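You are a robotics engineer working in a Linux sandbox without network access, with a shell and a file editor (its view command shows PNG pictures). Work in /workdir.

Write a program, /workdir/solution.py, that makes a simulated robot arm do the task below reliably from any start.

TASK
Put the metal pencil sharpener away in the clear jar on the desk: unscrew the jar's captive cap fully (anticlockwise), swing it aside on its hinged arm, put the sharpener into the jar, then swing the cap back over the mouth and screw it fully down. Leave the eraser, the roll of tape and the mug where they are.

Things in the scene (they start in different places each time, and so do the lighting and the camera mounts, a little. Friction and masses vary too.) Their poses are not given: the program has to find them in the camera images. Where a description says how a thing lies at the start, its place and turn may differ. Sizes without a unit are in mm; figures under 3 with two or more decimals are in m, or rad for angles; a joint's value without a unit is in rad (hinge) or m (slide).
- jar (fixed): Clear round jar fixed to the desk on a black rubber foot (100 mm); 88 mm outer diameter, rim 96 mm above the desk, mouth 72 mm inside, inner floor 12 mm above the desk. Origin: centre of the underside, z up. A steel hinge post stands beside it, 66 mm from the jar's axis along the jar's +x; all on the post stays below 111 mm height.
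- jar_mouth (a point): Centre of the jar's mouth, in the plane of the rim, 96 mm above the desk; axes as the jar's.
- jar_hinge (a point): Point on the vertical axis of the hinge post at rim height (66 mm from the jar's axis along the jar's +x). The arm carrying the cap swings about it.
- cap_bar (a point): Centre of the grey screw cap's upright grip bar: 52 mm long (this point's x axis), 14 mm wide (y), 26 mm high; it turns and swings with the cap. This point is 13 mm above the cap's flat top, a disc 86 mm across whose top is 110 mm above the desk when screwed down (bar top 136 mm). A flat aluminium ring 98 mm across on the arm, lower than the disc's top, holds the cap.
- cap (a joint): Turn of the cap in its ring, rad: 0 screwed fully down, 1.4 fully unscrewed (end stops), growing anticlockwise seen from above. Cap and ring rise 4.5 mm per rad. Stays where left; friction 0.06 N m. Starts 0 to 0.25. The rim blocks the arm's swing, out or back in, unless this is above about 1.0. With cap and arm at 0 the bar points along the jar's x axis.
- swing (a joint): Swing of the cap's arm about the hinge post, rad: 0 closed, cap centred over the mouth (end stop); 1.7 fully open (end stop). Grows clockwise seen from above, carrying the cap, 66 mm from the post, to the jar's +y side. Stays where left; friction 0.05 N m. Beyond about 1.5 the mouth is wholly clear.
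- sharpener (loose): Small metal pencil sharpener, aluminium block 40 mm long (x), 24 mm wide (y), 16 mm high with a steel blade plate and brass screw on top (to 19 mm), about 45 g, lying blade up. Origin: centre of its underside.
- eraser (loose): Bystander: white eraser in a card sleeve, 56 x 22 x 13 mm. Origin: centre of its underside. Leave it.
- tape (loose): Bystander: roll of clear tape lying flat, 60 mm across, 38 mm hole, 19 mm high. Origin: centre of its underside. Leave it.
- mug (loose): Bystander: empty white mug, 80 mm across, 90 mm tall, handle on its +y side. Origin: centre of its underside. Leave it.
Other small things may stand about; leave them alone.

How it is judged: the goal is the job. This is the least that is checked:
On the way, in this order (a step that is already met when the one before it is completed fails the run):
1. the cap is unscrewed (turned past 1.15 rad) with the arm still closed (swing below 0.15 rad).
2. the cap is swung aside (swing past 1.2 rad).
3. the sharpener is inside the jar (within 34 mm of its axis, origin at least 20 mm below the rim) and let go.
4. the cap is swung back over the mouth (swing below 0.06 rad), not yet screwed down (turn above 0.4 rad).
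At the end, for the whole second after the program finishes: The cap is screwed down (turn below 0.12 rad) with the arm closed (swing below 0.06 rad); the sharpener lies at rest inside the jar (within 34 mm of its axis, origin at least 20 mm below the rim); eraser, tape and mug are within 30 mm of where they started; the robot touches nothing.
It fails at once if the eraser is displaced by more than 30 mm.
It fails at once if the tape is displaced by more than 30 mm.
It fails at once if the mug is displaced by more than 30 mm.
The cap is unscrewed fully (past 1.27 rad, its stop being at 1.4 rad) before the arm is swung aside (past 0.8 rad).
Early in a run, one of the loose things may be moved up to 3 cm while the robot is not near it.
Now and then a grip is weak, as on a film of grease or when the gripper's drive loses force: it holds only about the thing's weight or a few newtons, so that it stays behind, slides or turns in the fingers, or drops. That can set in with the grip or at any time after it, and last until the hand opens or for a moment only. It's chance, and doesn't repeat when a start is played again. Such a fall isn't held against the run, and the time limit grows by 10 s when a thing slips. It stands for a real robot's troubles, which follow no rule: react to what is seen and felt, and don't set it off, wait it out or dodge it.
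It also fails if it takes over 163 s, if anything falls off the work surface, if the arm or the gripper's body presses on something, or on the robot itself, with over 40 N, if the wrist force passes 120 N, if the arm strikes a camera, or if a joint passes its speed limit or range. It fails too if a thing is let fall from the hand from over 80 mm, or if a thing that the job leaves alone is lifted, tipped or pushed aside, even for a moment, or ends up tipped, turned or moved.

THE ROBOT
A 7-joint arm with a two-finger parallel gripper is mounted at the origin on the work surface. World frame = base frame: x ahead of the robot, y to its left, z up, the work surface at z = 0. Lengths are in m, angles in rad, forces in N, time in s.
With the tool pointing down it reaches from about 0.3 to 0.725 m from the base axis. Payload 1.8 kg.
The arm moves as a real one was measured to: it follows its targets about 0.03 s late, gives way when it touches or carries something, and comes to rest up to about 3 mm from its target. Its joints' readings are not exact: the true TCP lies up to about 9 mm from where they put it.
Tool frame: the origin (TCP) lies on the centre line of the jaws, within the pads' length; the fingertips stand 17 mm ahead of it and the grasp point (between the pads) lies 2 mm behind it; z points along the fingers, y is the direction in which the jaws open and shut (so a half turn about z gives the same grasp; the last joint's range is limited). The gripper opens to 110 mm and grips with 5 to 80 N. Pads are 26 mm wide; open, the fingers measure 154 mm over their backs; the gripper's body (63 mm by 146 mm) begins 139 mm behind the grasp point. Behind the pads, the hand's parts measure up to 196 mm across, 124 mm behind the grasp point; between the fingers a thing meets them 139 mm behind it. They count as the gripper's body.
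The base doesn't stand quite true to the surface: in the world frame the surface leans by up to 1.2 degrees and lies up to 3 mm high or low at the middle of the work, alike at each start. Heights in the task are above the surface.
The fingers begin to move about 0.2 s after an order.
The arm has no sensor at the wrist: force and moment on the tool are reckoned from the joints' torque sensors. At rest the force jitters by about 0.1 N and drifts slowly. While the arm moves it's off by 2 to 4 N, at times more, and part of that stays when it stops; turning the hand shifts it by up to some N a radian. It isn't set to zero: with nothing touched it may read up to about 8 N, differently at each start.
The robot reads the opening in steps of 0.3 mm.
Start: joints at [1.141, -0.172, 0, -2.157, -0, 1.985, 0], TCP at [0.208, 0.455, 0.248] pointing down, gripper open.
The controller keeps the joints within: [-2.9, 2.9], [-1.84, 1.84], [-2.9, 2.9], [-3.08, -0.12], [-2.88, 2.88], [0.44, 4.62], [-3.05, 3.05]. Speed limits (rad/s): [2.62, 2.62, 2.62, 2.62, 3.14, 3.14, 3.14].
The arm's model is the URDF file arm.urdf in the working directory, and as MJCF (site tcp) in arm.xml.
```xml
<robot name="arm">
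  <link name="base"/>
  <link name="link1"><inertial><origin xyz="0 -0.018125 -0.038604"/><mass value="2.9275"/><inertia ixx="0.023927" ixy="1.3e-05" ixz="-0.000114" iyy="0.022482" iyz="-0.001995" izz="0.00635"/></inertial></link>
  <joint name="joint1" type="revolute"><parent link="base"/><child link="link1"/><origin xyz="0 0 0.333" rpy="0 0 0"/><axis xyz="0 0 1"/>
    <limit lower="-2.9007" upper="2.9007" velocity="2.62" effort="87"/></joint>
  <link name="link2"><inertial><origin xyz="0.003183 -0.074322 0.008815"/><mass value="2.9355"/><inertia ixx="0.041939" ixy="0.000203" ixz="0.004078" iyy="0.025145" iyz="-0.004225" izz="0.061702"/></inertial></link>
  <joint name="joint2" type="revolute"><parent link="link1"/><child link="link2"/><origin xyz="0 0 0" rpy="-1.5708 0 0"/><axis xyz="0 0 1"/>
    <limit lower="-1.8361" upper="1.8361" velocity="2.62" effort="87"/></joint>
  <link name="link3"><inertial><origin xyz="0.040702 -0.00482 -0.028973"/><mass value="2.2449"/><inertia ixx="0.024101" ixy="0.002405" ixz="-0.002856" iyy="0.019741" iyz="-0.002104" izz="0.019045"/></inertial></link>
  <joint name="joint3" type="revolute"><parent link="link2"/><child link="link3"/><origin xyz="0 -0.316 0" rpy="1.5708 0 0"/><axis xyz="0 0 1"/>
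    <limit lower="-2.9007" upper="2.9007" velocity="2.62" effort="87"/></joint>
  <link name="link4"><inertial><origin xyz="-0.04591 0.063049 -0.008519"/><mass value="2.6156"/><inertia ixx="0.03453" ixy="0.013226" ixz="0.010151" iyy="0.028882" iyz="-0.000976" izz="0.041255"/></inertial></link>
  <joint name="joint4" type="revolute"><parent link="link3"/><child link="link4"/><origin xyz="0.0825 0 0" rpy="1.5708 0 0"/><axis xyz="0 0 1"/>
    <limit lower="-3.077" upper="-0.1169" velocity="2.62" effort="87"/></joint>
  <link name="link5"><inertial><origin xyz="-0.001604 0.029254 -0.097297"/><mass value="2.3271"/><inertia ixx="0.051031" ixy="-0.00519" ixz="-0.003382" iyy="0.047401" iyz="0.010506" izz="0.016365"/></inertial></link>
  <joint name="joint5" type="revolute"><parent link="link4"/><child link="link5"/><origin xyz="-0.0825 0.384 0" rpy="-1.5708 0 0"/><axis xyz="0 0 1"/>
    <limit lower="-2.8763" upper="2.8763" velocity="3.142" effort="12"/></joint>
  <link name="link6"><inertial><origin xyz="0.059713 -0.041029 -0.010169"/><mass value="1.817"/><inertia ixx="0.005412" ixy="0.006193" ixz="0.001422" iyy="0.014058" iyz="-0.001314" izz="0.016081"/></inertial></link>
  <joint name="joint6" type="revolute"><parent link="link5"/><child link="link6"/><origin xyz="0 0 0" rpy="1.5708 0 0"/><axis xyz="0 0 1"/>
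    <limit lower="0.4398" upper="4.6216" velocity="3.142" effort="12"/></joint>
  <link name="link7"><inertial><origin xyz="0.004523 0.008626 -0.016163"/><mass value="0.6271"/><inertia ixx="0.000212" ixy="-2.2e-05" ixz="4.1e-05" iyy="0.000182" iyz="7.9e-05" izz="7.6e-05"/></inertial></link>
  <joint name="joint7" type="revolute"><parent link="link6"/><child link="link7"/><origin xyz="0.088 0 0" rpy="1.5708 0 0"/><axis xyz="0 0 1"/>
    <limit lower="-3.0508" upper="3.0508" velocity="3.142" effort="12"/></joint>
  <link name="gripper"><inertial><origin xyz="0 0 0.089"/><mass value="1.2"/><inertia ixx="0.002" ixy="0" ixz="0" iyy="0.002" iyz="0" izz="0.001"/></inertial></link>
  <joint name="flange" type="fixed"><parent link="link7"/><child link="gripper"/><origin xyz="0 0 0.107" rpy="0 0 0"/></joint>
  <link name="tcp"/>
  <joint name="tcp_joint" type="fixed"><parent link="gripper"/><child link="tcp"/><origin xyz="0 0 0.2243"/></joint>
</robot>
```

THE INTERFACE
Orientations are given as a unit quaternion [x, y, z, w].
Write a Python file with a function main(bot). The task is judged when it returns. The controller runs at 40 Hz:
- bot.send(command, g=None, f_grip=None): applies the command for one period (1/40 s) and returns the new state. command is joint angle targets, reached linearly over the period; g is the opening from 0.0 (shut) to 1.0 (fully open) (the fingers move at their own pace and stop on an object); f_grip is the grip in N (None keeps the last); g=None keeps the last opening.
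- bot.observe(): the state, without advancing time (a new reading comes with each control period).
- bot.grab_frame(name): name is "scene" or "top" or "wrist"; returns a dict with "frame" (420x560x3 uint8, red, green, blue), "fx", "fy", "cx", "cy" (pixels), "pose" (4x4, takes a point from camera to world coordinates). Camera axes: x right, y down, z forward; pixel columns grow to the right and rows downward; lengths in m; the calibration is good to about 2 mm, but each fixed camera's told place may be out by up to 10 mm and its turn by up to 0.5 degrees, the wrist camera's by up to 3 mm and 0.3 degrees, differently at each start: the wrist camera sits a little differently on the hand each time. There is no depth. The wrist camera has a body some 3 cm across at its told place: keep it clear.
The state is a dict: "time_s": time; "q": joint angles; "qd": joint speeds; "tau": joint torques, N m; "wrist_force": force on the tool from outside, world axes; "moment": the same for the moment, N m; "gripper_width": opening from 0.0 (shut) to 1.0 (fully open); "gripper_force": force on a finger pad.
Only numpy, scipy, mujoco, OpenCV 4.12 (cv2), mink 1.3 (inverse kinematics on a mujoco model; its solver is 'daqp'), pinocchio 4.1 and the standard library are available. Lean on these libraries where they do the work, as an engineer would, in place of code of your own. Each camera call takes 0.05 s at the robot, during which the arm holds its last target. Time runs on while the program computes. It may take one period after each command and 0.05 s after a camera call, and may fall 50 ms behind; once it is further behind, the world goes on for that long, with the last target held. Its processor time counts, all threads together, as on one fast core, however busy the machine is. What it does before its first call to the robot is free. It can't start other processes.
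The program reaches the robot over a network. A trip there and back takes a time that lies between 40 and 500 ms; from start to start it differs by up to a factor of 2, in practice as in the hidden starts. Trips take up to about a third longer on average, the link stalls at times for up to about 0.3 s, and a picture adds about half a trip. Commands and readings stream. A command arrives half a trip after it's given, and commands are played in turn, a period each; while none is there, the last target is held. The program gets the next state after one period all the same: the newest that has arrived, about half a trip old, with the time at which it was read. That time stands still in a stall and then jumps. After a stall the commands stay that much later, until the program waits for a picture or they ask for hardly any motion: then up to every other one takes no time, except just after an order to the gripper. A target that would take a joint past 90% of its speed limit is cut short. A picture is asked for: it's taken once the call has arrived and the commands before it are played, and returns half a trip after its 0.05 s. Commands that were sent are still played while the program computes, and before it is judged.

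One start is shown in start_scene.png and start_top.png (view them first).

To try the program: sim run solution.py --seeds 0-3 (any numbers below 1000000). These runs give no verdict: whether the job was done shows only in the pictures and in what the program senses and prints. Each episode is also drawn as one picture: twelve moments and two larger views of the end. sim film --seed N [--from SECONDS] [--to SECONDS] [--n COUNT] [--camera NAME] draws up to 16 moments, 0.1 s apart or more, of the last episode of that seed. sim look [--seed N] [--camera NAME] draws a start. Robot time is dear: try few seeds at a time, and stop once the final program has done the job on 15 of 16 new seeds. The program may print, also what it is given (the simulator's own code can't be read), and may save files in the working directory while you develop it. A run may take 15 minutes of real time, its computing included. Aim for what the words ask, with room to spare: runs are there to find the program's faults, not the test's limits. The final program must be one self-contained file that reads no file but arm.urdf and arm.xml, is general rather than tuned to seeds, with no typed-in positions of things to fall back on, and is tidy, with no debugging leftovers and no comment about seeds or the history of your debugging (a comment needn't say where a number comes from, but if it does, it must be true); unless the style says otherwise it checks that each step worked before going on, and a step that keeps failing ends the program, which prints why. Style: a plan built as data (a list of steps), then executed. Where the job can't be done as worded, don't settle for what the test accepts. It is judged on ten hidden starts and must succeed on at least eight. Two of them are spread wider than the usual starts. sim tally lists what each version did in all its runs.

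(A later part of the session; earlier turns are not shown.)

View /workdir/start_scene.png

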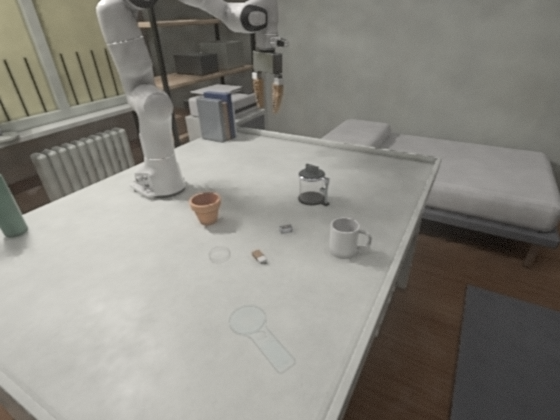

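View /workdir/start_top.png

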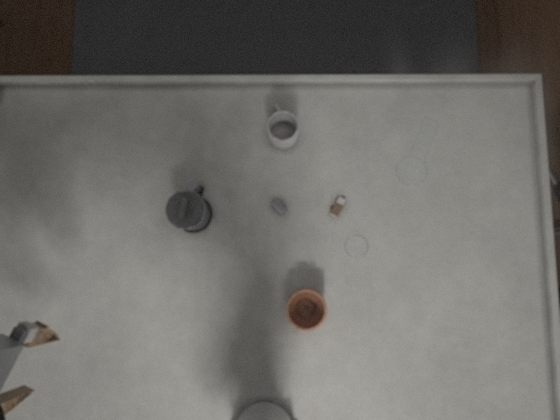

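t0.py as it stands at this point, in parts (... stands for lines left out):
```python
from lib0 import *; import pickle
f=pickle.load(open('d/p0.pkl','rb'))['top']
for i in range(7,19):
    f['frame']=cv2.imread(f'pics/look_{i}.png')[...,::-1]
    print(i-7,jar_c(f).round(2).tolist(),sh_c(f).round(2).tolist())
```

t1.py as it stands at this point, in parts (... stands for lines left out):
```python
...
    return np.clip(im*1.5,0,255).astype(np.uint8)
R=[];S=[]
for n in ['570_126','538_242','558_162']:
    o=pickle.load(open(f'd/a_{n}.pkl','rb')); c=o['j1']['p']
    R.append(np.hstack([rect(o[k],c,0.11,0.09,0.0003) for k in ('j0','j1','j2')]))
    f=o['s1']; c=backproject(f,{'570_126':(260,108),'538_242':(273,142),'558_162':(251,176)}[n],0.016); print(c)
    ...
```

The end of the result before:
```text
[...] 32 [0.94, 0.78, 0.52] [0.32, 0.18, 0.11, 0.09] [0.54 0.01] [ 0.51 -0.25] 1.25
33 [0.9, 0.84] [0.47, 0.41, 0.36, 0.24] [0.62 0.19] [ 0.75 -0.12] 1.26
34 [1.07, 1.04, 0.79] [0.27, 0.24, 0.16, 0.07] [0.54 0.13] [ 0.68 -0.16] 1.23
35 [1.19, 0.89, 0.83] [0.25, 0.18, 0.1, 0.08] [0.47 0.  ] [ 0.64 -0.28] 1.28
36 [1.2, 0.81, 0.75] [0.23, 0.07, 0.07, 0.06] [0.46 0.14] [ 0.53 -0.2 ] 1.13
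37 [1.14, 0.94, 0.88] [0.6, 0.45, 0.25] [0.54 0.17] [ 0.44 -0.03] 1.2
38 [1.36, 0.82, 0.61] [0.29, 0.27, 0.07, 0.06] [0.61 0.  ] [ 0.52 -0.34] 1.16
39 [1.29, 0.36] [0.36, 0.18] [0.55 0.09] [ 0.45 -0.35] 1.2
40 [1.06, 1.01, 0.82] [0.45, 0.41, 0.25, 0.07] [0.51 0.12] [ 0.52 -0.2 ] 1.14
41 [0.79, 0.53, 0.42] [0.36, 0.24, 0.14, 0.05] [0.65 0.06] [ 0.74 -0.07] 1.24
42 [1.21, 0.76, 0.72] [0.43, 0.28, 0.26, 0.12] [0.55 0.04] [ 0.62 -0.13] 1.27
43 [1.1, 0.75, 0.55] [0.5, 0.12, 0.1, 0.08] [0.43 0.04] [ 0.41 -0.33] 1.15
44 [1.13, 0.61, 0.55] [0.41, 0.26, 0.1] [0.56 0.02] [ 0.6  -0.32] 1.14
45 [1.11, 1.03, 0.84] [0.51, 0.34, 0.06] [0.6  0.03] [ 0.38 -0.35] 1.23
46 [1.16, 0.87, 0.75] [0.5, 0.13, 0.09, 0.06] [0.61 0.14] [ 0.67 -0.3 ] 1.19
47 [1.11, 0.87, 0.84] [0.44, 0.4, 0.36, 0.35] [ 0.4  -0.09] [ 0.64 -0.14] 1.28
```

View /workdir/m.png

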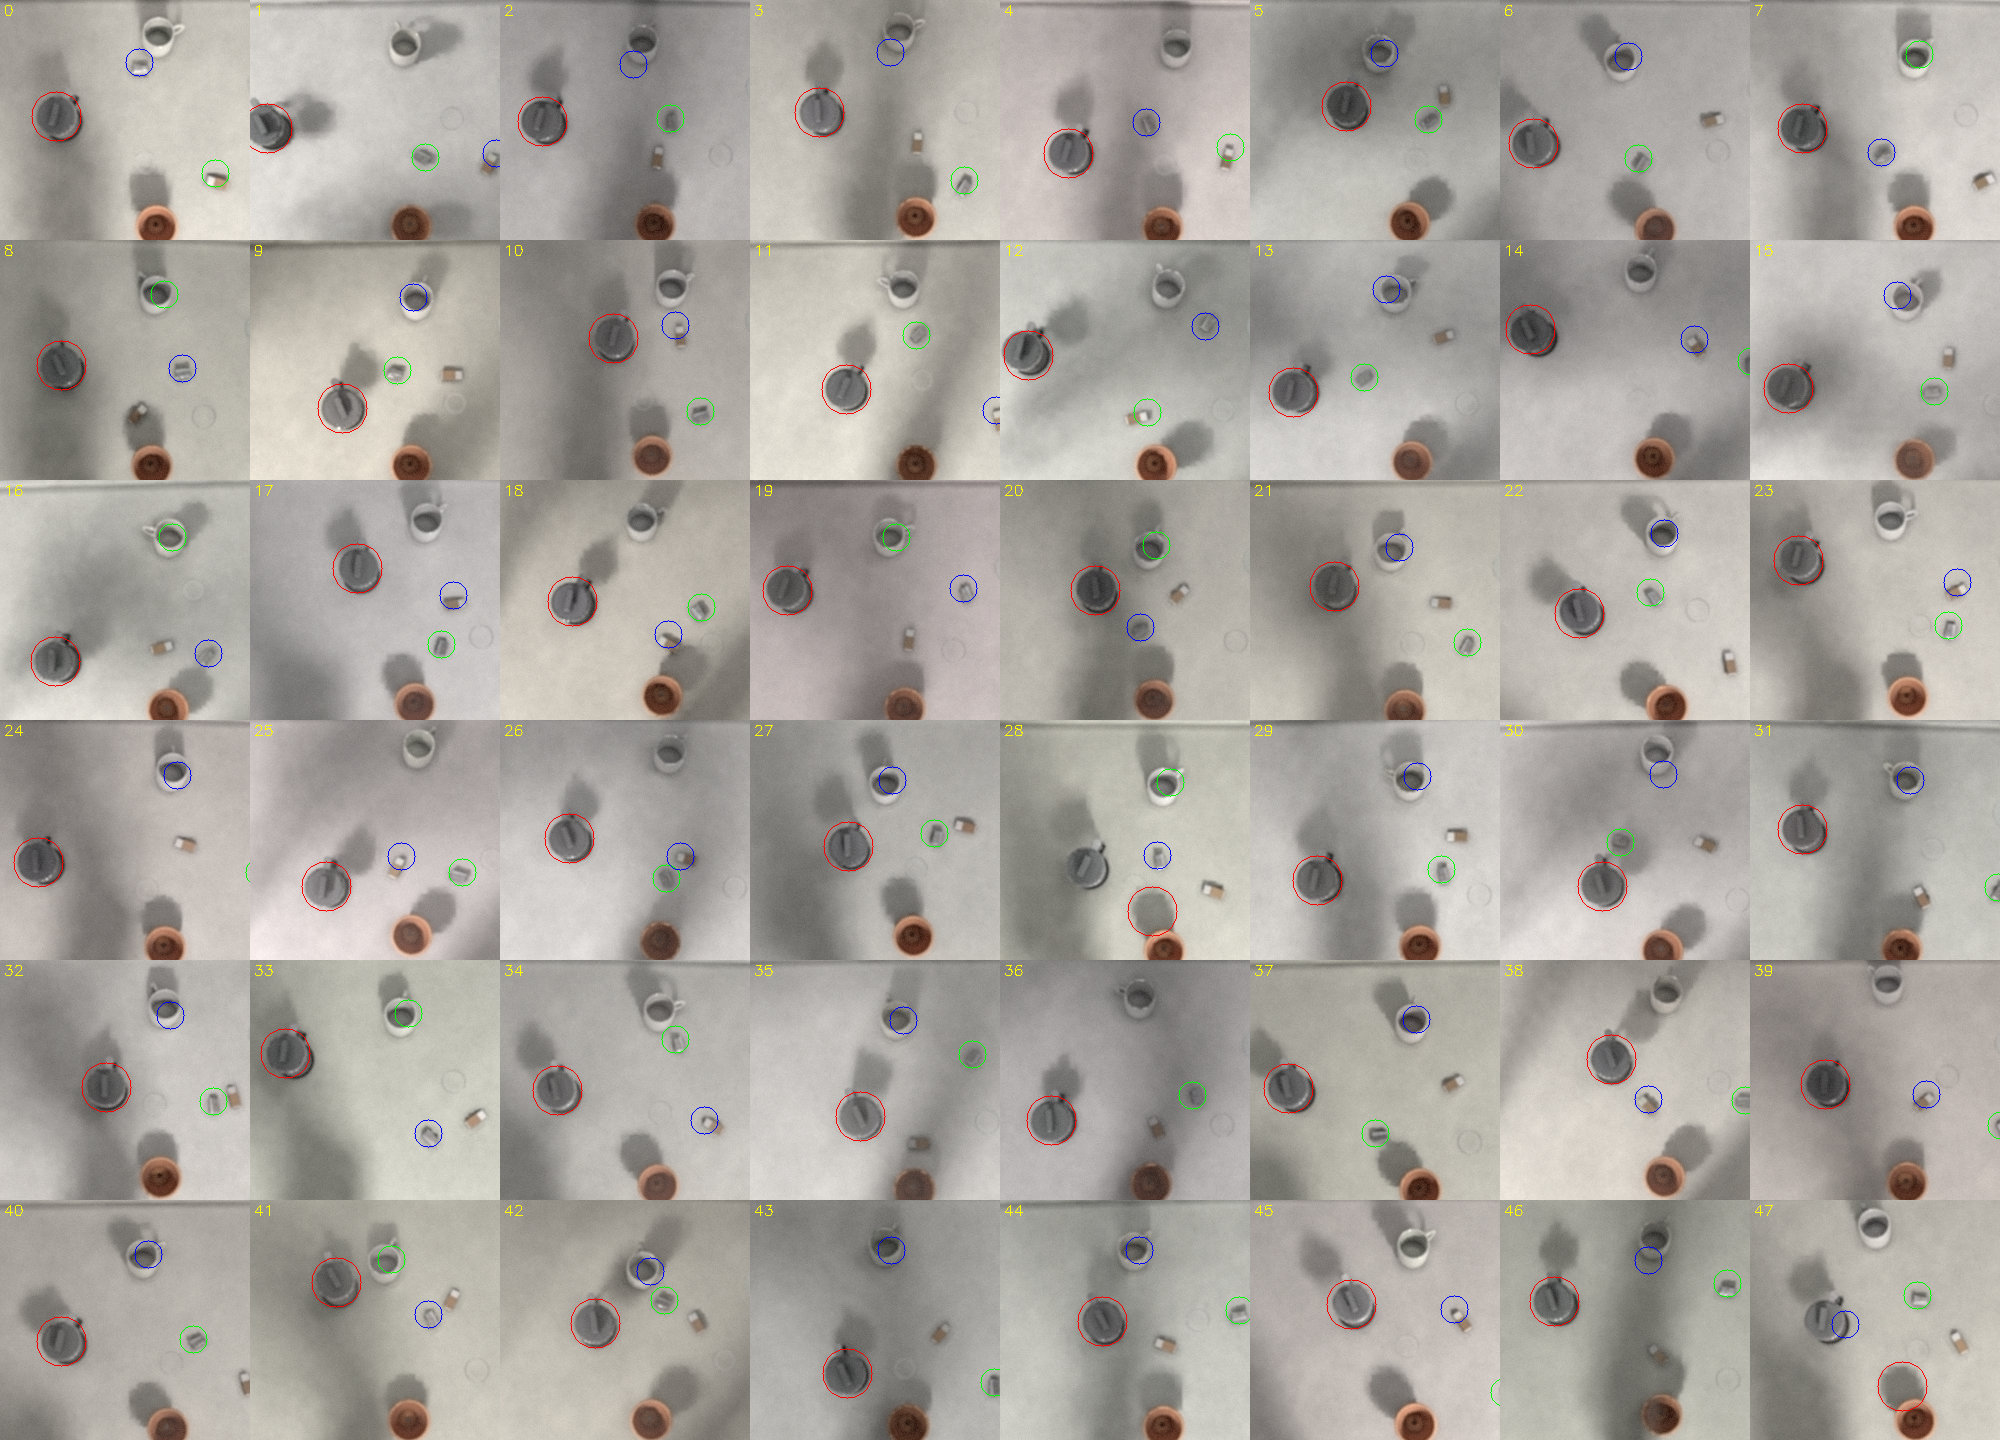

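```bash
cd /workdir; python - <<'E'
h=open('v_head.py').read(); f=open('v_find.py').read()
h=h.replace("0.106)","RING_HEIGHT)").replace("0.0095, 0.106","0.0095, RING_HEIGHT")
h=h.replace("""    outline = fingertip_outline(FULL_OPENING)
""","""    outline = fingertip_outline(FULL_OPENING + 0.0014)  # the fingers stand a little outside the pads
""")
h=h.replace("""

class StepFailed""","""
# How the job is done.
TRAVEL_HEIGHT = 0.18     # of the TCP; the fingertips then clear the raised cap's bar
BAR_GRIP, SHARPENER_GRIP = 40.0, 25.0
PAD_SQUEEZE = 0.002      # a gripped thing reads this much thinner than it is
TIP_ABOVE_CAP, TIP_ABOVE_DESK = 0.009, 0.004
SWING_OPEN = 1.65
SWING_PRELOAD = -0.03    # aiming past the closed stop keeps the arm against it

Block = namedtuple("Block", "pose size")  # size: length, width and height as it lies


class StepFailed""")
f=f[:f.index("def guesses_from_top")]+'''def guesses_from_top(top):
    """Likely places of the jar and of the sharpener in the top picture, each list best first."""
    patch = Patch((0.25, 0), 0.54, 0.003)
    radius = patch.distance(np.zeros(2))
    in_reach = (radius > REACH[0] - 0.03) & (radius < REACH[1] + 0.04)
    dark = -top.log.mean(-1)
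    warm = np.maximum(cv2.GaussianBlur(warmth(top), (0, 0), 6), 0)
    detail = np.abs(cv2.GaussianBlur(dark, (0, 0), 1) - cv2.GaussianBlur(dark, (0, 0), 3))

    plan = lambda image, z: patch.resample(top, image, z)[0]
    usable = lambda z: patch.resample(top, dark, z)[1] & in_reach
    z = RING_HEIGHT
    jar = (patch.spot_contrast(plan(dark, z), 0.04, 0.062, 0.076, skip=2) + patch.circle_score([top], RING_RADIUS, z)
           + 6 * patch.spot_contrast(plan(detail, z), 0.056, 0.07, 0.085, skip=2) - 3 * plan(warm, z))
    z = SHARPENER[2]
    sharpener = (patch.spot_contrast(plan(dark, z), 0.016, 0.028, 0.036, skip=2)
                 + 5 * patch.spot_contrast(plan(detail, z), 0.02, 0.04, 0.052, skip=1) - 5 * plan(warm, z))
    return ([xy for xy, _ in patch.peaks(jar * usable(RING_HEIGHT), 0.3, 3, 0.05)],
            [xy for xy, _ in patch.peaks(sharpener * usable(z), 0.03, 8, 0.03)])


def cap_match(views, rows):
    """Match of ring, link and bar; a row is x, y, z, the link's yaw and the bar's yaw."""
    return (2 * match(views, RING_OUTLINE, rows[:, :4]) + match(views, LINK_OUTLINE, rows[:, :4])
            + match(views, BAR_OUTLINE, rows[:, [0, 1, 2, 4]])) / 4


def fit_closed_cap(views, near, reach, heights):
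    """The closed cap near a place, as a row for cap_match, and its match. One view can't give the height."""
    x, y, z, _ = best_of(lambda poses: match(views, RING_OUTLINE, poses),
                         grid(span(near[0], reach, 0.0015), span(near[1], reach, 0.0015), heights, [0]))
    step = 0.002 if len(views) > 1 else 0
    (x, y, z, _), _ = polish(lambda poses: match(views, RING_OUTLINE, poses), [x, y, z, 0], [0.001, 0.001, step, 0])
    yaws = np.arange(-np.pi, np.pi, 0.02)
    link, bar = (match(views, outline, grid([x], [y], [z], yaws)) for outline in (LINK_OUTLINE, BAR_OUTLINE))
    turns = np.arange(-3, 17)
    both = link[:, None] + bar[(np.arange(len(yaws))[:, None] + turns) % len(yaws)]
    i, j = np.unravel_index(np.argmax(both), both.shape)
    return polish(lambda rows: cap_match(views, rows), [x, y, z, yaws[i], yaws[i] + 0.02 * turns[j]],
                  [0.001, 0.001, step, 0.02, 0.02])


def find_screws(view, near, reach, desk):
    """Places where the view shows a small brass spot with nothing warm around it."""
    patch = Patch(near, reach, 0.001)
    plan, seen = patch.resample(view, warmth(view), desk + SCREW_HEIGHT)
    seen = ndimage.minimum_filter(seen, 15)
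    score = patch.spot_contrast(plan, 0.0026, 0.006, 0.01) * seen
    places = []
    for xy, peak in patch.peaks(score, 0.08, 3, 0.01):
        weight = np.maximum(score - peak / 2, 0) * (patch.distance(xy) < 0.005)
        places.append(np.r_[np.tensordot(weight, patch.xy, 2) / weight.sum(), desk + SCREW_HEIGHT])
    return places


def fit_sharpener_by_screw(views, near, desk):
    """The sharpener lying blade up, or None: its screw gives place and height, its edges the yaw."""
    screws = [find_screws(view, near, 0.03, desk) for view in views]
    if not all(screws):
        return None
    pixels = [view.project(found[0]) for view, found in zip(views, screws)]
    misfit = lambda p: np.concatenate([view.project(p) - pixel for view, pixel in zip(views, pixels)]).astype(float)
    fit = optimize.least_squares(misfit, screws[0][0], diff_step=None, jac=lambda p: optimize.approx_fprime(p, misfit, 1e-3))
    if np.abs(fit.fun).max() > 3 or abs(fit.x[2] - SCREW_HEIGHT - desk) > 0.02:
        return None
    yaws = np.arange(-np.pi, np.pi, 0.03)
    poses = np.c_[fit.x[:2] - SCREW_OFFSET * heading(yaws + np.pi / 2).T, np.full_like(yaws, fit.x[2] - SCREW_HEIGHT), yaws]
    score = lambda rows: match(views, rectangle(*SHARPENER), rows)
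    pose, quality = polish(score, best_of(score, poses), [0.0005, 0.0005, 0, 0.03])
    return Block(pose, SHARPENER) if quality > 0.8 else None


def fit_block(views, size, near, reach, desk):
    """The best fit near a place of a block's top face, and its match."""
    score = lambda rows: match(views, rectangle(*size), rows)
    poses = grid(span(near[0], reach, 0.002), span(near[1], reach, 0.002), [desk], np.arange(0, np.pi, 0.1))
    fits = [polish(score, pose, [0.001, 0.001, 0, 0.04]) for pose in poses[np.argsort(-score(poses))[:3]]]
    pose, quality = max(fits, key=lambda fit: fit[1])
    return Block(pose, size), quality


def find_grey_spots(view, near, reach, desk):
    """Places where the view shows a lone, uncoloured thing of about the sharpener's size."""
    patch = Patch(near, reach, 0.002)
    z = desk + SHARPENER[2]
    edges = cv2.GaussianBlur(np.hypot(*(s.mean(-1) for s in view.slopes)), (0, 0), 1)
    plan, seen = patch.resample(view, np.minimum(edges, 0.06), z)
    warm = cv2.GaussianBlur(patch.resample(view, warmth(view) * view.clear, z)[0], (0, 0), 8)
    score = patch.spot_contrast(plan, 0.022, 0.034, 0.046, skip=3) - 0.2 * np.maximum(warm, 0)
    return [xy for xy, _ in patch.peaks(score * seen, 0.005, 4, 0.03)]


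def fit_tumbled_sharpener(views, near, desk):
    """The sharpener lying on any face, or None."""
    length, width, height = SHARPENER
    fits = [fit_block(views, size, near, 0.016, desk)
            for size in ((length, width, height), (length, height, width), (width, height, length))]
    block, quality = max(fits, key=lambda fit: fit[1])
    return block if quality > 1.1 else None


# ---------------------------------------------------------------- bystanders
# An obstacle is an upright cylinder: x, y, radius, height.

def round_obstacles(views, near, desk):
    """The mug with its handle, and the roll of tape, where they show near a place."""
    patch = Patch(near, 0.17, 0.0012)
    found = []
    mug = (patch.circle_score(views, MUG_RADIUS - 0.002, desk + MUG_HEIGHT)
           + 0.5 * patch.circle_score(views, MUG_RADIUS, desk))
    for xy, _ in patch.peaks(mug, 0.35, 2, 0.04):
        yaw = best_of(lambda rows: match(views, HANDLE_OUTLINE, rows),
                      grid(xy[:1], xy[1:], [desk], np.arange(-np.pi, np.pi, 0.04)))[3]
        found.append([*xy, MUG_RADIUS + 0.001, MUG_HEIGHT])
        found += [[*(xy + r * heading(yaw)), 0.008, 0.078] for r in (0.05, 0.064)]
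    tape = patch.circle_score(views, TAPE_RADIUS, desk + TAPE_HEIGHT) + patch.circle_score(views, TAPE_RADIUS, desk)
    found += [[*xy, TAPE_RADIUS + 0.001, TAPE_HEIGHT] for xy, _ in patch.peaks(tape, 0.2, 2, 0.03)]
    return found


def coloured_obstacles(views, near, desk):
    """The eraser, found by its sleeve, and whatever space larger coloured things may fill."""
    patch = Patch(near, 0.11, 0.003)
    found, large_masks, sleeves = [], [], []
    for view in views:
        tint = cv2.GaussianBlur(view.log - view.log.mean(-1, keepdims=True), (0, 0), 1.2)
        coloured = (np.ptp(tint - np.median(tint[view.clear > 0], axis=0), axis=-1) > 0.25) & (view.clear > 0)
        _, labels, stats, centres = cv2.connectedComponentsWithStats(coloured.astype(np.uint8))
        areas = stats[:, cv2.CC_STAT_AREA] * ((view.pose[2, 3] - desk) / view.focal[0]) ** 2
        large = areas > 1.3 * ERASER[0] * ERASER[1]
        large_masks.append((large[labels] & coloured).astype(np.float32))
        sleeves += [view.on_plane(c, desk + ERASER[2]) for c in centres[~large & (areas > 2e-4)]]
    fitted = []
    for sleeve in sleeves:
        if np.linalg.norm(sleeve[:2] - near[:2]) < 0.11 and all(np.linalg.norm(sleeve - f) > 0.02 for f in fitted):
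            fitted.append(sleeve)
            eraser, _ = fit_block(views, ERASER, sleeve, 0.014, desk)
            found += [[x, y, 0.001, ERASER[2]] for x, y, _ in place(rectangle(*ERASER), eraser.pose).reshape(-1, 3)]
    for z in (0.02, 0.05, 0.075):
        samples = [patch.resample(view, mask, desk + z) for view, mask in zip(views, large_masks)]
        filled = np.all([(mask > 0.5) | ~seen for mask, seen in samples], axis=0)
        filled &= np.any([seen for _, seen in samples], axis=0)
        found += [[x, y, patch.step, z + 0.01] for x, y in patch.xy[filled]]
    return found


def finger_clearance(xy, yaw, opening, obstacles):
    """Least gap between the obstacles and the fingers when their tips are down at the desk."""
    offset = obstacles[:, :2] - xy
    along = np.abs(offset @ heading(yaw)) - PAD_HALF_WIDTH
    across = np.abs(offset @ heading(yaw + np.pi / 2)) - opening / 2 - finger_thickness(obstacles[:, 3])
    return np.min(np.hypot(np.maximum(along, 0), np.maximum(across, 0)) - obstacles[:, 2])


Grasp = namedtuple("Grasp", "xy yaw width opening clearance")


def choose_grasp(block, obstacles):
    """A grasp with room for the fingers: central and across the narrow side if that can be had."""
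    length, width, _ = block.size
    options = []
    for turn, held, free, cost in ((0, width, length, 0), (np.pi / 2, length, width, 0.005)):
        yaw = block.pose[3] + turn
        for slide, gap_a, gap_b in grid(span(0, free / 5, free / 10), *[[0.008, 0.006, 0.004]] * 2):
            xy = block.pose[:2] + slide * heading(yaw) + (gap_a - gap_b) / 2 * heading(yaw + np.pi / 2)
            opening = held + gap_a + gap_b
            clearance = finger_clearance(xy, yaw, opening, obstacles)
            merit = min(clearance, 0.01) - cost - 0.2 * abs(slide) + 0.3 * (gap_a + gap_b)
            options.append((merit, Grasp(xy, yaw, held, opening, clearance)))
    return max(options, key=lambda option: option[0])[1]


def lies_in_jar(view, jar):
    """Whether a bright thing of the sharpener's size shows on the jar's black floor."""
    patch = Patch(jar, MOUTH_RADIUS, 0.001)
    plan, seen = patch.resample(view, cv2.GaussianBlur(view.log.mean(-1), (0, 0), 1), jar[2] + FLOOR_HEIGHT + 0.008)
    floor = seen & (patch.distance(jar) < MOUTH_RADIUS - 0.005)
    bright = ndimage.binary_opening(floor & (plan > np.percentile(plan[floor], 25) + 0.3), np.ones((5, 5)))
    return bright.sum() * patch.step ** 2 > 2e-4
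'''
h=h.replace("""

class View""","""HANDLE_OUTLINE = np.concatenate([pieces([(0.044, y, 0.07), (0.066, y, 0.065)], 2) for y in (-0.005, 0.005)])


class View""").replace("2)])\nHANDLE","2)])\nHANDLE")
rest='''

# ---------------------------------------------------------------- the arm

class Hand:
    """Moves the downward-pointing hand and takes its pictures.

    Readings lag the commands by a network trip, so results are judged only
    after look(), which waits until all the commands have been played.
    """

    def __init__(self, bot):
        self.bot = bot
        self.model = mujoco.MjModel.from_xml_path("arm.xml")
        self.commanded, self.measured = mink.Configuration(self.model), mink.Configuration(self.model)
        self.state = bot.observe()
        self.commanded.update(np.array(self.state["q"]))
        self.reach_task = mink.FrameTask("tcp", "site", position_cost=1.0, orientation_cost=0.5)
        self.elbow_task = mink.PostureTask(self.model, cost=[0, 0, 0.02, 0, 0, 0, 0])
        self.elbow_task.set_target(np.array(self.state["q"]))
        self.target = self.pose()
        self.free_force = np.array(self.state["wrist_force"])
        self.told_mount = self.mount = None

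    def tool(self):
        self.measured.update(np.array(self.state["q"]))
        return self.measured.get_transform_frame_to_world("tcp", "site").as_matrix()

    def pose(self):
        tool = self.tool()
        return np.r_[tool[:3, 3], np.arctan2(tool[1, 0], tool[0, 0])]

    @property
    def opening(self):
        return self.state["gripper_width"] * FULL_OPENING

    def holds(self, width, slack):
        return abs(self.opening + PAD_SQUEEZE - width) < slack

    def send(self, target, **jaws):
        c, s = heading(target[3])
        goal = np.array([[c, s, 0, target[0]], [s, -c, 0, target[1]], [0, 0, -1, target[2]], [0, 0, 0, 1]])
        self.reach_task.set_target(mink.SE3.from_matrix(goal))
        for _ in range(2):
            velocity = mink.solve_ik(self.commanded, [self.reach_task, self.elbow_task], 1.0, "daqp", 1e-6)
            self.commanded.integrate_inplace(velocity, 1.0)
        self.target = np.array(target, float)
        self.state = self.bot.send(self.commanded.q, **jaws)

    def hold(self, seconds, **jaws):
        for _ in range(round(seconds / PERIOD)):
            self.send(self.target, **jaws)

    def set_jaws(self, opening, force=None, wait=0.6):
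        self.hold(max(wait, PERIOD), g=opening / FULL_OPENING, f_grip=force)

    def follow(self, path, seconds, watch=None):
        """Run smoothly along path(0..1), giving up if the hand is pressed hard."""
        count = round(max(seconds, 0.4) / PERIOD)
        load = lambda: np.linalg.norm(self.state["wrist_force"] - self.free_force)
        limit = max(30, load() + 15)
        for u in np.arange(1, count + 1) / count:
            self.send(path(u * u * (3 - 2 * u)))
            if watch:
                watch()
            if load() > limit:
                self.move(np.r_[self.pose()[:3], self.target[3]], speed=0.1, guarded=False)
                raise StepFailed("the hand met something in its way")

    def move(self, goal, speed=0.3, watch=None, guarded=True):
        """Move in a straight line; `speed` is the top speed."""
        start, change = self.target, np.asarray(goal) - self.target
        seconds = 1.5 * max(np.linalg.norm(change[:3]) / speed, abs(change[3]) / 1.5)
        if guarded:
            self.follow(lambda u: start + u * change, seconds, watch)
        else:
            for u in np.linspace(0, 1, round(max(seconds, 0.2) / PERIOD)):
                self.send(start + u * change)

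    def move_to_height(self, z, **options):
        self.move([*self.target[:2], z, self.target[3]], **options)

    def travel(self, xy, yaw, z=TRAVEL_HEIGHT, **options):
        """Go up to the travelling height, then across to a place (kept within reach)."""
        if self.target[2] < TRAVEL_HEIGHT - 0.002:
            self.move_to_height(TRAVEL_HEIGHT, speed=0.2, watch=options.get("watch"))
        radius = np.linalg.norm(xy)
        self.move([*(xy * np.clip(radius, REACH[0], REACH[1] + 0.02) / radius), z, yaw], **options)

    def touch_down(self, expected, further, speed):
        """Lower the yielding arm to just past where contact is expected; the TCP's height at contact, or None."""
        for depth in np.arange(0.006, further + 0.007, 0.005):
            self.move_to_height(expected - depth, speed=speed)
            self.look()
            z = self.pose()[2]
            if z - self.target[2] > 0.002:
                return z
        return None

    def calibrate_camera(self):
        shot = self.bot.grab_frame("wrist")
        self.told_mount = np.linalg.inv(self.tool()) @ shot["pose"]
        shift, quality = wrist_camera_shift(View(shot, self.told_mount))
        if quality < 1.2:
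            raise StepFailed("the fingertips don't show in the wrist picture")
        self.mount = self.told_mount.copy()
        self.mount[:3, 3] += shift

    def look(self):
        """Come to rest and take a wrist picture, with the hand's own parts masked."""
        for _ in range(3):
            self.hold(0.45)
            shot = self.bot.grab_frame("wrist")
            self.hold(PERIOD)
            tool = shot["pose"] @ np.linalg.inv(self.told_mount)
            if np.linalg.norm(tool[:3, 3] - self.tool()[:3, 3]) < 0.0008:
                break
        view = View(shot, tool @ self.mount)
        half = self.opening / 2
        parts = [grid([-0.025, 0.025], [-0.1, 0.1], [-0.141, -0.16])]
        for side in (-1, 1):
            parts.append(np.concatenate([
                grid([-0.015, 0.015], side * np.array([half - 0.002, half + t + 0.004]), [TIP_AHEAD + 0.002 - d])
                for d, t in zip(FINGER_STATIONS, FINGER_THICKNESS)]))
            parts.append(grid([-0.018, 0.018], side * np.array([half - 0.002, half + 0.05]), [-0.095, -0.141]))
        view.hide([part @ tool[:3, :3].T + tool[:3, 3] for part in parts])
        return view

    def look_from_top(self):
        """The top camera's picture, with the arm masked."""
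        view = View(self.bot.grab_frame("top"))
        tcp = self.tool()[:3, 3]
        joints = np.vstack([self.measured.data.xpos, tcp])
        box = grid(*[[-0.07, 0.07]] * 3)
        view.hide([np.vstack([a + box, b + box]) for a, b in zip(joints, joints[1:])])
        return view


def outward(xy):
    return np.arctan2(xy[1], xy[0])


def easy_yaw(yaw, xy):
    """The half turn of a grasp that keeps the last joint nearest the middle of its range."""
    return outward(xy) + wrap(yaw - outward(xy), np.pi)


# ---------------------------------------------------------------- the job

class Job:
    """What is known of the scene, and the steps of the plan."""

    def __init__(self, bot):
        self.hand = Hand(bot)
        self.jar_guesses, self.sharpener_guesses = [], []
        self.jar = None                 # pose of the jar
        self.closed_yaw = None          # hand's yaw on the bar with the cap and its arm at 0
        self.swing = self.turn = 0.0    # the cap's two joints
        self.bar_xy = None              # where the bar was just seen, if it has not been touched since
        self.holding_bar = False
        self.grasp = self.block = None
        self.may_have_tumbled = False

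    # The cap

    @property
    def hinge(self):
        return self.jar[:2] + HINGE_RADIUS * heading(self.jar[3])

    def cap_xy(self, swing):
        return self.hinge - HINGE_RADIUS * heading(self.jar[3] - swing).T

    def cap_rise(self, turn):
        return self.jar[2] + CAP_PITCH * np.clip(turn, 0, CAP_STOP)

    def bar_grasp(self, swing, turn):
        z = self.cap_rise(turn) + CAP_HEIGHT + TIP_ABOVE_CAP + TIP_AHEAD
        return np.r_[self.cap_xy(swing), z, self.closed_yaw + turn - swing]

    def see_swing(self, view):
        """The arm's swing from a picture; the hand may be on the bar."""
        swings = np.arange(-0.1, SWING_STOP + 0.1, 0.005)
        poses = np.c_[self.cap_xy(swings), np.full_like(swings, self.cap_rise(self.turn)), self.jar[3] - swings]
        return swings[np.argmax(2 * match([view], RING_OUTLINE, poses) + match([view], LINK_OUTLINE, poses))]

    def see_cap(self):
        """Let go of the bar and measure the cap's swing and turn from above."""
        self.release_bar()
        for _ in range(2):
            above = self.cap_xy(self.swing)
            self.hand.travel(above, self.bar_grasp(self.swing, self.turn)[3])
            self.hand.set_jaws(FULL_OPENING, wait=0.3)
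            view = self.hand.look()
            self.swing = self.see_swing(view)
            if np.linalg.norm(self.cap_xy(self.swing) - above) < 0.025:
                break
        link_yaw, score = self.jar[3] - self.swing, lambda rows: cap_match([view], rows)
        start = best_of(lambda rows: match([view], RING_OUTLINE, rows), grid(
            *(span(c, 0.004, 0.001) for c in self.cap_xy(self.swing)), [self.cap_rise(self.turn)], [link_yaw]))
        rows = np.array([[*start[:2], self.cap_rise(t), link_yaw, link_yaw + t] for t in np.arange(-0.1, 1.5, 0.02)])
        row, quality = polish(score, best_of(score, rows), [0.001, 0.001, 0, 0.01, 0.02])
        if quality < 1:
            raise StepFailed("the cap doesn't show in the wrist picture")
        self.bar_xy, self.turn = row[:2], row[4] - link_yaw

    def grip_bar(self):
        if self.holding_bar:
            return
        if self.bar_xy is None:
            self.see_cap()
        hand, grasp = self.hand, self.bar_grasp(self.swing, self.turn)
        grasp[:2], self.bar_xy = self.bar_xy, None
        hand.set_jaws(0.044, wait=0)
        hand.travel(grasp[:2], grasp[3])
        hand.move(grasp, speed=0.08)
        hand.set_jaws(0, BAR_GRIP, wait=0.4)
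        self.holding_bar = True
        hand.look()
        self.check_bar_grip()

    def check_bar_grip(self):
        """A bar that lags the hand's turn prises the jaws apart; one that is lost lets them shut."""
        if not self.hand.holds(BAR_WIDTH, 0.0025):
            raise StepFailed(f"the bar is not square in the jaws (opening {self.hand.opening * 1000:.1f} mm)")

    def release_bar(self):
        if self.holding_bar:
            self.hand.set_jaws(0.044)
            self.holding_bar = False
        self.hand.travel(self.hand.target[:2], self.hand.target[3]) if self.hand.target[2] < 0.17 else None

    def move_cap(self, swing, turn, rate):
        """With the bar in hand, take the cap's joints to new values."""
        start, change = np.array([self.swing, self.turn]), np.array([swing - self.swing, turn - self.turn])
        offset = self.hand.target - self.bar_grasp(*start)
        self.hand.follow(lambda u: self.bar_grasp(*(start + u * change)) + (1 - u) * offset,
                         1.5 * np.abs(change).max() / rate)
        self.swing, self.turn = swing, turn

    def turn_cap_to_stop(self, stop, direction):
        """Turn until the end stop's moment is felt, then ease off."""
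        free = self.hand.state["moment"][2]
        for beyond in (0.09, 0.15, 0.21):
            self.move_cap(self.swing, stop + direction * beyond, rate=0.9)
            self.hand.look()
            self.check_bar_grip()
            if direction * (free - self.hand.state["moment"][2]) > 0.3:
                self.move_cap(self.swing, self.turn - direction * 0.08, rate=0.9)
                return
        raise StepFailed("the cap's end stop was not felt")

    # The steps

    def survey(self):
        self.hand.calibrate_camera()
        self.jar_guesses, self.sharpener_guesses = guesses_from_top(self.hand.look_from_top())
        if not self.jar_guesses:
            raise StepFailed("nothing like the jar shows in the top picture")

    def find_jar(self):
        hand, guess = self.hand, self.jar_guesses[0]
        self.jar_guesses = self.jar_guesses[1:] + [guess]
        hand.travel(guess - 0.08 * heading(outward(guess)), outward(guess), z=0.21, speed=0.35)
        views = [hand.look()]
        row, quality = fit_closed_cap(views, guess, 0.03, [0])
        if quality > 1:
            closed_yaw = easy_yaw(row[3] + 0.55, row) - 0.55  # 0.55: the middle of the yaws the hand goes through
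            hand.travel(row[:2], closed_yaw + row[4] - row[3])
            views.append(hand.look())
            row, quality = fit_closed_cap(views, row, 0.006, span(0, 0.016, 0.004))
        if quality < 1.2:
            raise StepFailed("the jar's cap doesn't show in the wrist pictures")
        self.turn = row[4] - row[3]
        self.jar = row[:4] - [0, 0, CAP_PITCH * self.turn, 0]
        self.closed_yaw = easy_yaw(row[3] + 0.55, row) - 0.55
        self.bar_xy = row[:2]
        self.sharpener_guesses = [xy for xy in self.sharpener_guesses if np.linalg.norm(xy - row[:2]) > 0.075]

    def unscrew(self):
        self.grip_bar()
        self.turn_cap_to_stop(CAP_STOP, 1)

    def swing_aside(self):
        self.move_cap(SWING_OPEN, self.turn, rate=0.9)
        self.see_cap()
        if self.swing < 1.55:
            raise StepFailed(f"the cap swung only to {self.swing:.2f} rad")

    def jar_obstacles(self):
        cap = self.cap_xy(self.swing)
        return [[*self.jar[:2], 0.046, RIM_HEIGHT], [*self.hinge, 0.013, 0.111],
                [*cap, RING_RADIUS, 0.117], [*cap, BAR_LENGTH / 2, 0.143]]

    def look_ahead_at(self, xy, ahead):
        self.hand.travel(xy - ahead * heading(outward(xy)), outward(xy))
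        return self.hand.look()

    def sharpener_in_jar(self):
        yaw = self.hand.target[3]
        self.hand.travel(self.jar[:2] - 0.06 * heading(yaw), yaw)
        return lies_in_jar(self.hand.look(), self.jar)

    def find_sharpener(self):
        desk = self.jar[2] if self.block is None else self.block.pose[2]
        self.hand.set_jaws(FULL_OPENING, wait=0)
        for guess in self.sharpener_guesses[:5]:
            first = self.look_ahead_at(guess, 0.11)
            spots = [xyz[:2] for xyz in find_screws(first, guess, 0.16, desk)]
            if self.may_have_tumbled:
                spots += find_grey_spots(first, guess, 0.2, desk)
            for spot in [xy for xy in spots if np.linalg.norm(xy - self.jar[:2]) > 0.05][:3]:
                views = [first if np.linalg.norm(spot - guess) < 0.04 else self.look_ahead_at(spot, 0.11),
                         self.look_ahead_at(spot, 0.01)]
                block = fit_sharpener_by_screw(views, spot, desk)
                if block is None and self.may_have_tumbled:
                    block = fit_tumbled_sharpener(views, spot, desk)
                if block is not None:
                    return self.plan_grasp(block, views)
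        raise StepFailed("the sharpener is nowhere to be seen")

    def plan_grasp(self, block, views):
        xy, desk = block.pose[:2], block.pose[2]
        self.sharpener_guesses.insert(0, xy)
        seen = round_obstacles(views, xy, desk) + coloured_obstacles(views, xy, desk)
        seen = [o for o in seen if np.linalg.norm(o[:2] - xy) > o[2] + 0.008]  # not the sharpener's own edges
        self.block, self.grasp = block, choose_grasp(block, np.array(seen + self.jar_obstacles()))
        if self.grasp.clearance < 0.001:
            raise StepFailed("there is no room for the fingers beside the sharpener")

    def pick_up(self):
        hand, grasp = self.hand, self.grasp
        hand.set_jaws(grasp.opening, wait=0)
        hand.travel(grasp.xy, easy_yaw(grasp.yaw, grasp.xy))
        hand.hold(0.3)
        expected = self.block.pose[2] + TIP_AHEAD
        hand.move_to_height(expected + 0.02, speed=0.18)
        contact = hand.touch_down(expected, 0.012, speed=0.04)
        self.may_have_tumbled = True
        if contact is None or contact > expected + 0.011:
            raise StepFailed("the fingertips did not come down on the desk")
        hand.move_to_height(contact + TIP_ABOVE_DESK + 0.001, speed=0.05)
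        hand.set_jaws(0, SHARPENER_GRIP, wait=0.7)
        hand.move_to_height(hand.target[2] + 0.025, speed=0.08)
        hand.look()
        if not hand.holds(grasp.width, 0.006):
            raise StepFailed(f"the sharpener is not in the jaws (opening {hand.opening * 1000:.1f} mm)")

    def carry(self):
        hand, width = self.hand, self.hand.opening

        def watch():
            if hand.opening < width / 2:
                self.sharpener_guesses.insert(0, hand.pose()[:2])
                raise StepFailed("the sharpener slipped out of the jaws")

        hand.travel(self.jar[:2], easy_yaw(hand.target[3], self.jar) if abs(hand.target[3] - outward(self.jar)) > 2.4 else hand.target[3], speed=0.22, watch=watch)
        hand.look()
        watch()

    def put_in(self):
        """The wedge-shaped fingers fit only part of the way in: find how far, and let go just above that."""
        hand = self.hand
        room = np.sqrt(MOUTH_RADIUS ** 2 - PAD_HALF_WIDTH ** 2) - hand.opening / 2
        at_rim = self.jar[2] + RIM_HEIGHT + TIP_AHEAD
        expected = at_rim - np.interp(room, FINGER_THICKNESS, FINGER_STATIONS)
        hand.move_to_height(at_rim + 0.01, speed=0.15)
        contact = hand.touch_down(expected, 0.01, speed=0.04)
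        if contact is not None:
            hand.move_to_height(contact + 0.006, speed=0.05)
        hand.set_jaws(hand.opening + 0.007, wait=0.8)
        hand.move_to_height(at_rim, speed=0.08)
        self.sharpener_guesses.insert(0, self.jar[:2])
        if not self.sharpener_in_jar():
            raise StepFailed("the sharpener doesn't show in the jar")

    def swing_back(self):
        if not self.holding_bar:
            self.see_cap()
        self.grip_bar()
        if self.swing > 0.04:
            self.move_cap(self.swing, CAP_STOP, rate=0.9)
        self.move_cap(SWING_PRELOAD, self.turn, rate=0.9)
        swing = self.see_swing(self.hand.look())
        self.check_bar_grip()
        if swing > 0.04:
            raise StepFailed(f"the cap is still {swing:.2f} rad from over the mouth")

    def screw_down(self):
        self.turn_cap_to_stop(0, -1)
        self.see_cap()
        if self.turn > 0.08 or self.swing > 0.05:
            raise StepFailed(f"the cap is at turn {self.turn:.2f} rad, swing {self.swing:.2f} rad")

    def withdraw(self):
        self.hand.move_to_height(TRAVEL_HEIGHT + 0.04)
        self.hand.look()

    # Getting clear after a step has failed

    def let_go(self):
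        """Put down whatever is in the jaws, which are low or empty, and rise."""
        hand = self.hand
        hand.set_jaws(self.grasp.opening)
        hand.travel(hand.target[:2], hand.target[3])


# A failed step is followed by `recover`; the plan then goes on from the step named `resume`.
Step = namedtuple("Step", "name action recover resume tries")

PLAN = [
    Step("survey the desk", Job.survey, None, "survey the desk", 3),
    Step("find the jar", Job.find_jar, None, "find the jar", 4),
    Step("unscrew the cap", Job.unscrew, Job.release_bar, "unscrew the cap", 4),
    Step("swing the cap aside", Job.swing_aside, Job.release_bar, "unscrew the cap", 3),
    Step("find the sharpener", Job.find_sharpener, None, "find the sharpener", 2),
    Step("pick up the sharpener", Job.pick_up, Job.let_go, "find the sharpener", 4),
    Step("carry it to the jar", Job.carry, Job.let_go, "find the sharpener", 3),
    Step("put it in the jar", Job.put_in, None, "find the sharpener", 3),
    Step("swing the cap back", Job.swing_back, Job.release_bar, "swing the cap back", 4),
    Step("screw the cap down", Job.screw_down, Job.release_bar, "swing the cap back", 4),
    Step("withdraw", Job.withdraw, None, "withdraw", 2),
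]


def main(bot):
    job = Job(bot)
    names = [step.name for step in PLAN]
    failures = dict.fromkeys(names, 0)
    index = 0
    while index < len(PLAN):
        step = PLAN[index]
        try:
            step.action(job)
            print(f"{job.hand.state['time_s']:6.1f} s  done: {step.name}")
            index += 1
        except StepFailed as reason:
            print(f"{job.hand.state['time_s']:6.1f} s  failed: {step.name}: {reason}")
            failures[step.name] += 1
            if step.recover:
                step.recover(job)
            if failures[step.name] >= step.tries:
                print(f"Giving up: could not {step.name} in {step.tries} tries: {reason}")
                return
            index = names.index(step.resume)
'''
open('solution.py','w').write(h+f+rest)
E
cat > devtail.py <<'E'


import pickle as _pk, functools as _ft
np.set_printoptions(precision=4,suppress=True,linewidth=170)
_L=dict(views=[],states=[],calls=[]); _main=main
def _spy(name,show=lambda r:r):
    f=globals()[name]
    def g(*a,**k):
        r=f(*a,**k); print('      ',name,show(r)); return r
    globals()[name]=g
_spy('wrist_camera_shift'); _spy('fit_closed_cap'); _spy('fit_sharpener_by_screw'); _spy('fit_tumbled_sharpener'); _spy('choose_grasp'); _spy('lies_in_jar')
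_spy('round_obstacles',lambda r:np.array(r).round(3).tolist()); _spy('coloured_obstacles',len)
_look=Hand.look
def _l(self):
    import sys
    v=_look(self); s=self.state; who=sys._getframe(1).f_code.co_name
    _L['views'].append(dict(who=who,frame=v.rgb,pose=v.pose,fx=v.focal[0],fy=v.focal[1],cx=v.centre[0],cy=v.centre[1],clear=v.clear>0,s=s,target=self.target))
    if VERBOSE: print('    #%d %s t=%.1f z=%.4f dev=%s F=%s Mz=%.2f w=%.1f'%(len(_L['views'])-1,who,s['time_s'],self.pose()[2],((self.pose()-self.target)[:3]*1000).round(1),(s['wrist_force']-self.free_force).round(1),s['moment'][2],self.opening*1000))
    return v
Hand.look=_l
_sc=Job.see_cap
def _s(self):
    _sc(self); print('       cap swing %.3f turn %.3f off %s'%(self.swing,self.turn,((self.bar_xy-self.cap_xy(self.swing))*1000).round(1)))
Job.see_cap=_s
_ss=Job.see_swing
def _s2(self,v):
    r=_ss(self,v)
    if self.holding_bar: print('       held swing %.3f'%r)
    return r
Job.see_swing=_s2
_send=Hand.send
def _sd(self,t,**k):
    _send(self,t,**k); _L['states'].append((self.target,self.state))
Hand.send=_sd
_ji=Job.__init__
def _j(self,bot):
    _ji(self,bot); _L['_job']=self
Job.__init__=_j
VERBOSE=True
def main(bot):
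    try: _main(bot)
    finally:
        j=_L.pop('_job'); _L['jar']=j.jar; _L['block']=j.block and tuple(j.block); _L['grasp']=j.grasp and tuple(j.grasp)
        n='d/r_%d_%d.pkl'%tuple(j.jar[:2]*1000) if j.jar is not None else 'd/r_none.pkl'
        _pk.dump(_L,open(n,'wb')); print(n)
E
cat > t5.py <<'E'
from solution import *; import pickle,time
np.set_printoptions(precision=4,suppress=True,linewidth=150)
f=pickle.load(open('d/p0.pkl','rb'))['top']
ref={}
for n,i in enumerate(list(range(7,19))+list(range(20,56))):
    im=cv2.imread(f'pics/look_{i}.png'); f['frame']=np.ascontiguousarray(im[...,::-1]); v=View(f); v.clear[290:,:110]=0
    t=time.time(); J,S=guesses_from_top(v)
    S=[s for s in S if np.linalg.norm(s-J[0])>0.075]
    print(n,J[0].round(2),np.round(S[:3],2).tolist(),round(time.time()-t,2))
D=[pickle.load(open(f'd/a_{n}.pkl','rb')) for n in ['570_126','538_242','558_162']]
for o,c in zip(D,[(.71,-.087),(.503,-.152),(.581,-.143)]):
    V=[View(o[k]) for k in ('s0','s1')]; c=np.array(c)
    for v in V: v.clear[225:]=0
    t=time.time(); print(find_screws(V[0],c,.16,0),find_grey_spots(V[0],c,.2,0),time.time()-t)
    b=fit_sharpener_by_screw(V,c,0); print(b,fit_tumbled_sharpener(V,c,b.pose[2]),time.time()-t)
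    r=round_obstacles(V,c,b.pose[2]); k=coloured_obstacles(V,c,b.pose[2]); print(np.array(r),len(k),time.time()-t)
    print(choose_grasp(b,np.array(r+k+[[0,0,0,0]])))
E
python t5.py
```

```text
0 [0.56 0.13] [[0.43, -0.26], [0.73, -0.07], [0.43, -0.1]] 1.2
1 [0.54 0.22] [[0.48, -0.16], [0.47, -0.33], [0.6, 0.1]] 0.95
2 [0.56 0.17] [[0.57, -0.14], [0.75, 0.16], [0.46, 0.54]] 1.19
3 [0.58 0.1 ] [[0.41, -0.25], [0.54, -0.14], [0.6, -0.06]] 0.83
4 [0.48 0.1 ] [[0.56, -0.08], [0.49, -0.29], [0.74, -0.19]] 0.92
5 [0.59 0.04] [[0.57, -0.17], [0.75, -0.05], [0.47, 0.28]] 1.13
6 [0.5  0.18] [[0.47, -0.06], [0.59, -0.25], [0.75, -0.04]] 0.91
7 [0.54 0.13] [[0.49, -0.05], [0.75, -0.15], [0.43, -0.3]] 1.01
8 [0.54 0.12] [[0.55, -0.18], [0.75, -0.14], [0.45, -0.04]] 1.08
9 [0.44 0.05] [[0.54, -0.08], [0.73, -0.15], [0.6, 0.03]] 1.11
10 [ 0.61 -0.  ] [[0.44, -0.22], [0.63, -0.17], [0.74, -0.17]] 0.91
11 [0.49 0.04] [[0.64, -0.14], [0.44, -0.34], [0.66, -0.0]] 0.88
12 [0.57 0.2 ] [[0.65, 0.2], [0.66, -0.24], [0.43, -0.09]] 0.85
13 [0.48 0.16] [[0.53, 0.0], [0.75, -0.09], [0.64, -0.22]] 0.92
14 [0.62 0.19] [[0.56, -0.35], [0.62, -0.21], [0.53, 0.38]] 0.91
15 [0.49 0.17] [[0.49, -0.18], [0.58, -0.22], [0.72, -0.13]] 0.85
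16 [0.41 0.13] [[0.43, -0.24], [0.74, -0.16], [0.47, -0.14]] 1.13
17 [0.63 0.01] [[0.45, -0.19], [0.57, -0.22], [0.48, -0.33]] 1.0
18 [0.56 0.09] [[0.55, -0.22], [0.48, -0.14], [0.58, 0.33]] 1.09
19 [0.58 0.18] [[0.6, -0.26], [0.74, -0.09], [0.48, -0.11]] 0.94
20 [0.58 0.04] [[0.5, -0.07], [0.71, -0.11], [0.61, -0.17]] 1.03
21 [0.59 0.07] [[0.46, -0.26], [0.71, -0.09], [0.57, -0.21]] 0.91
22 [0.53 0.08] [[0.59, -0.1], [0.42, -0.28], [0.74, -0.1]] 1.11
23 [ 0.76 -0.08] [[0.5, -0.22], [0.66, 0.11], [0.62, 0.15]] 0.91
24 [0.51 0.17] [[0.48, -0.38], [0.74, -0.17], [0.58, -0.18]] 1.09
25 [0.45 0.08] [[0.49, -0.25], [0.52, -0.1], [0.51, 0.24]] 0.92
26 [0.56 0.1 ] [[0.47, -0.13], [0.52, -0.19], [0.74, 0.11]] 0.91
27 [0.54 0.03] [[0.59, -0.18], [0.73, -0.07], [0.63, -0.25]] 1.02
28 [0.5  0.06] [[0.53, -0.11], [0.73, -0.15], [0.45, -0.24]] 0.97
29 [0.46 0.1 ] [[0.5, -0.19], [0.59, -0.23], [0.75, -0.15]] 1.11
30 [0.45 0.02] [[0.57, -0.02], [0.56, -0.24], [0.44, 0.25]] 0.88
31 [0.59 0.14] [[0.44, -0.34], [0.73, -0.12], [0.45, -0.15]] 1.06
32 [0.54 0.01] [[0.52, -0.25], [0.62, 0.0], [0.74, -0.15]] 0.99
33 [ 0.72 -0.1 ] [[0.44, -0.16], [0.7, 0.16], [0.63, 0.14]] 1.22
34 [0.54 0.13] [[0.68, -0.16], [0.47, -0.24], [0.61, 0.14]] 1.11
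35 [0.47 0.  ] [[0.64, -0.28], [0.75, -0.11], [0.65, 0.0]] 1.18
36 [0.46 0.14] [[0.53, -0.2], [0.45, 0.54], [0.64, 0.13]] 0.9
37 [0.54 0.17] [[0.44, -0.04], [0.74, -0.11], [0.58, -0.22]] 1.12
38 [0.61 0.  ] [[0.52, -0.34], [0.52, -0.1], [0.58, 0.29]] 1.01
39 [0.54 0.08] [[0.45, -0.35], [0.63, 0.07], [0.53, -0.16]] 0.89
40 [0.51 0.12] [[0.52, -0.21], [0.75, -0.09], [0.42, -0.33]] 1.04
41 [0.65 0.07] [[0.74, -0.08], [0.58, -0.17], [0.72, 0.1]] 0.96
42 [0.55 0.04] [[0.62, -0.13], [0.58, -0.21], [0.72, -0.1]] 0.92
43 [0.43 0.04] [[0.41, -0.33], [0.76, -0.07], [0.66, -0.37]] 0.89
44 [0.56 0.02] [[0.6, -0.33], [0.76, -0.08], [0.54, -0.12]] 1.06
45 [0.6  0.02] [[0.38, -0.36], [0.59, -0.22], [0.32, 0.37]] 1.0
46 [0.6  0.14] [[0.67, -0.3], [0.5, -0.09], [0.73, -0.09]] 1.21
47 [ 0.4  -0.09] [[0.64, -0.14], [0.56, 0.05], [0.52, 0.08]] 1.09
[array([ 0.7143, -0.0867,  0.019 ], dtype=float32)] [array([0.626, 0.113]), array([ 0.712, -0.081]), array([ 0.788, -0.149]), array([ 0.554, -0.175])] 0.25223851203918457
Block(pose=array([ 0.7089, -0.0857,  0.0176, -1.6397]), size=(0.04, 0.024, 0.016)) Block(pose=array([ 0.7089, -0.0857,  0.0176,  1.4995]), size=(0.04, 0.024, 0.016)) 2.5164740085601807
[[ 0.7808 -0.117   0.041   0.09  ]
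 [ 0.731  -0.1128  0.008   0.078 ]
 [ 0.717  -0.1117  0.008   0.078 ]
 [ 0.7736 -0.1206  0.031   0.019 ]
 [ 0.7112 -0.0822  0.031   0.019 ]] 0 3.1977200508117676
Grasp(xy=array([ 0.7089, -0.0857]), yaw=np.float64(-1.6397045141042756), width=0.024, opening=np.float64(0.04), clearance=np.float64(-0.031))
[array([ 0.5002, -0.1502,  0.019 ], dtype=float32)] [array([ 0.503, -0.17 ]), array([ 0.379, -0.004]), array([ 0.379, -0.22 ]), array([ 0.473, -0.324])] 0.2926914691925049
Block(pose=array([ 0.5025, -0.1504,  0.0059,  1.0429]), size=(0.04, 0.024, 0.016)) Block(pose=array([ 0.5025, -0.1504,  0.0059,  1.0392]), size=(0.04, 0.024, 0.016)) 2.2340950965881348
[[ 0.581  -0.2252  0.031   0.019 ]
 [ 0.4982 -0.158   0.031   0.019 ]] 0 2.9308395385742188
Grasp(xy=array([ 0.5065, -0.1435]), yaw=np.float64(1.0429196892663457), width=0.024, opening=np.float64(0.04), clearance=np.float64(-0.027284571659225973))
[array([ 0.5821, -0.1403,  0.019 ], dtype=float32)] [array([ 0.581, -0.145]), array([ 0.499, -0.125]), array([ 0.487, -0.237]), array([ 0.487, -0.021])] 0.28542208671569824
Block(pose=array([ 0.5826, -0.1437,  0.0091,  0.111 ]), size=(0.04, 0.024, 0.016)) Block(pose=array([ 0.586 , -0.1426,  0.0091,  0.0434]), size=(0.04, 0.024, 0.016)) 2.3897316455841064
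[[ 0.593  -0.1574  0.031   0.019 ]
 [ 0.485  -0.2834  0.031   0.019 ]] 0 3.126784324645996
Grasp(xy=array([ 0.5746, -0.1446]), yaw=np.float64(0.11101439869706117), width=0.024, opening=np.float64(0.04), clearance=np.float64(-0.02716268964586646))
```

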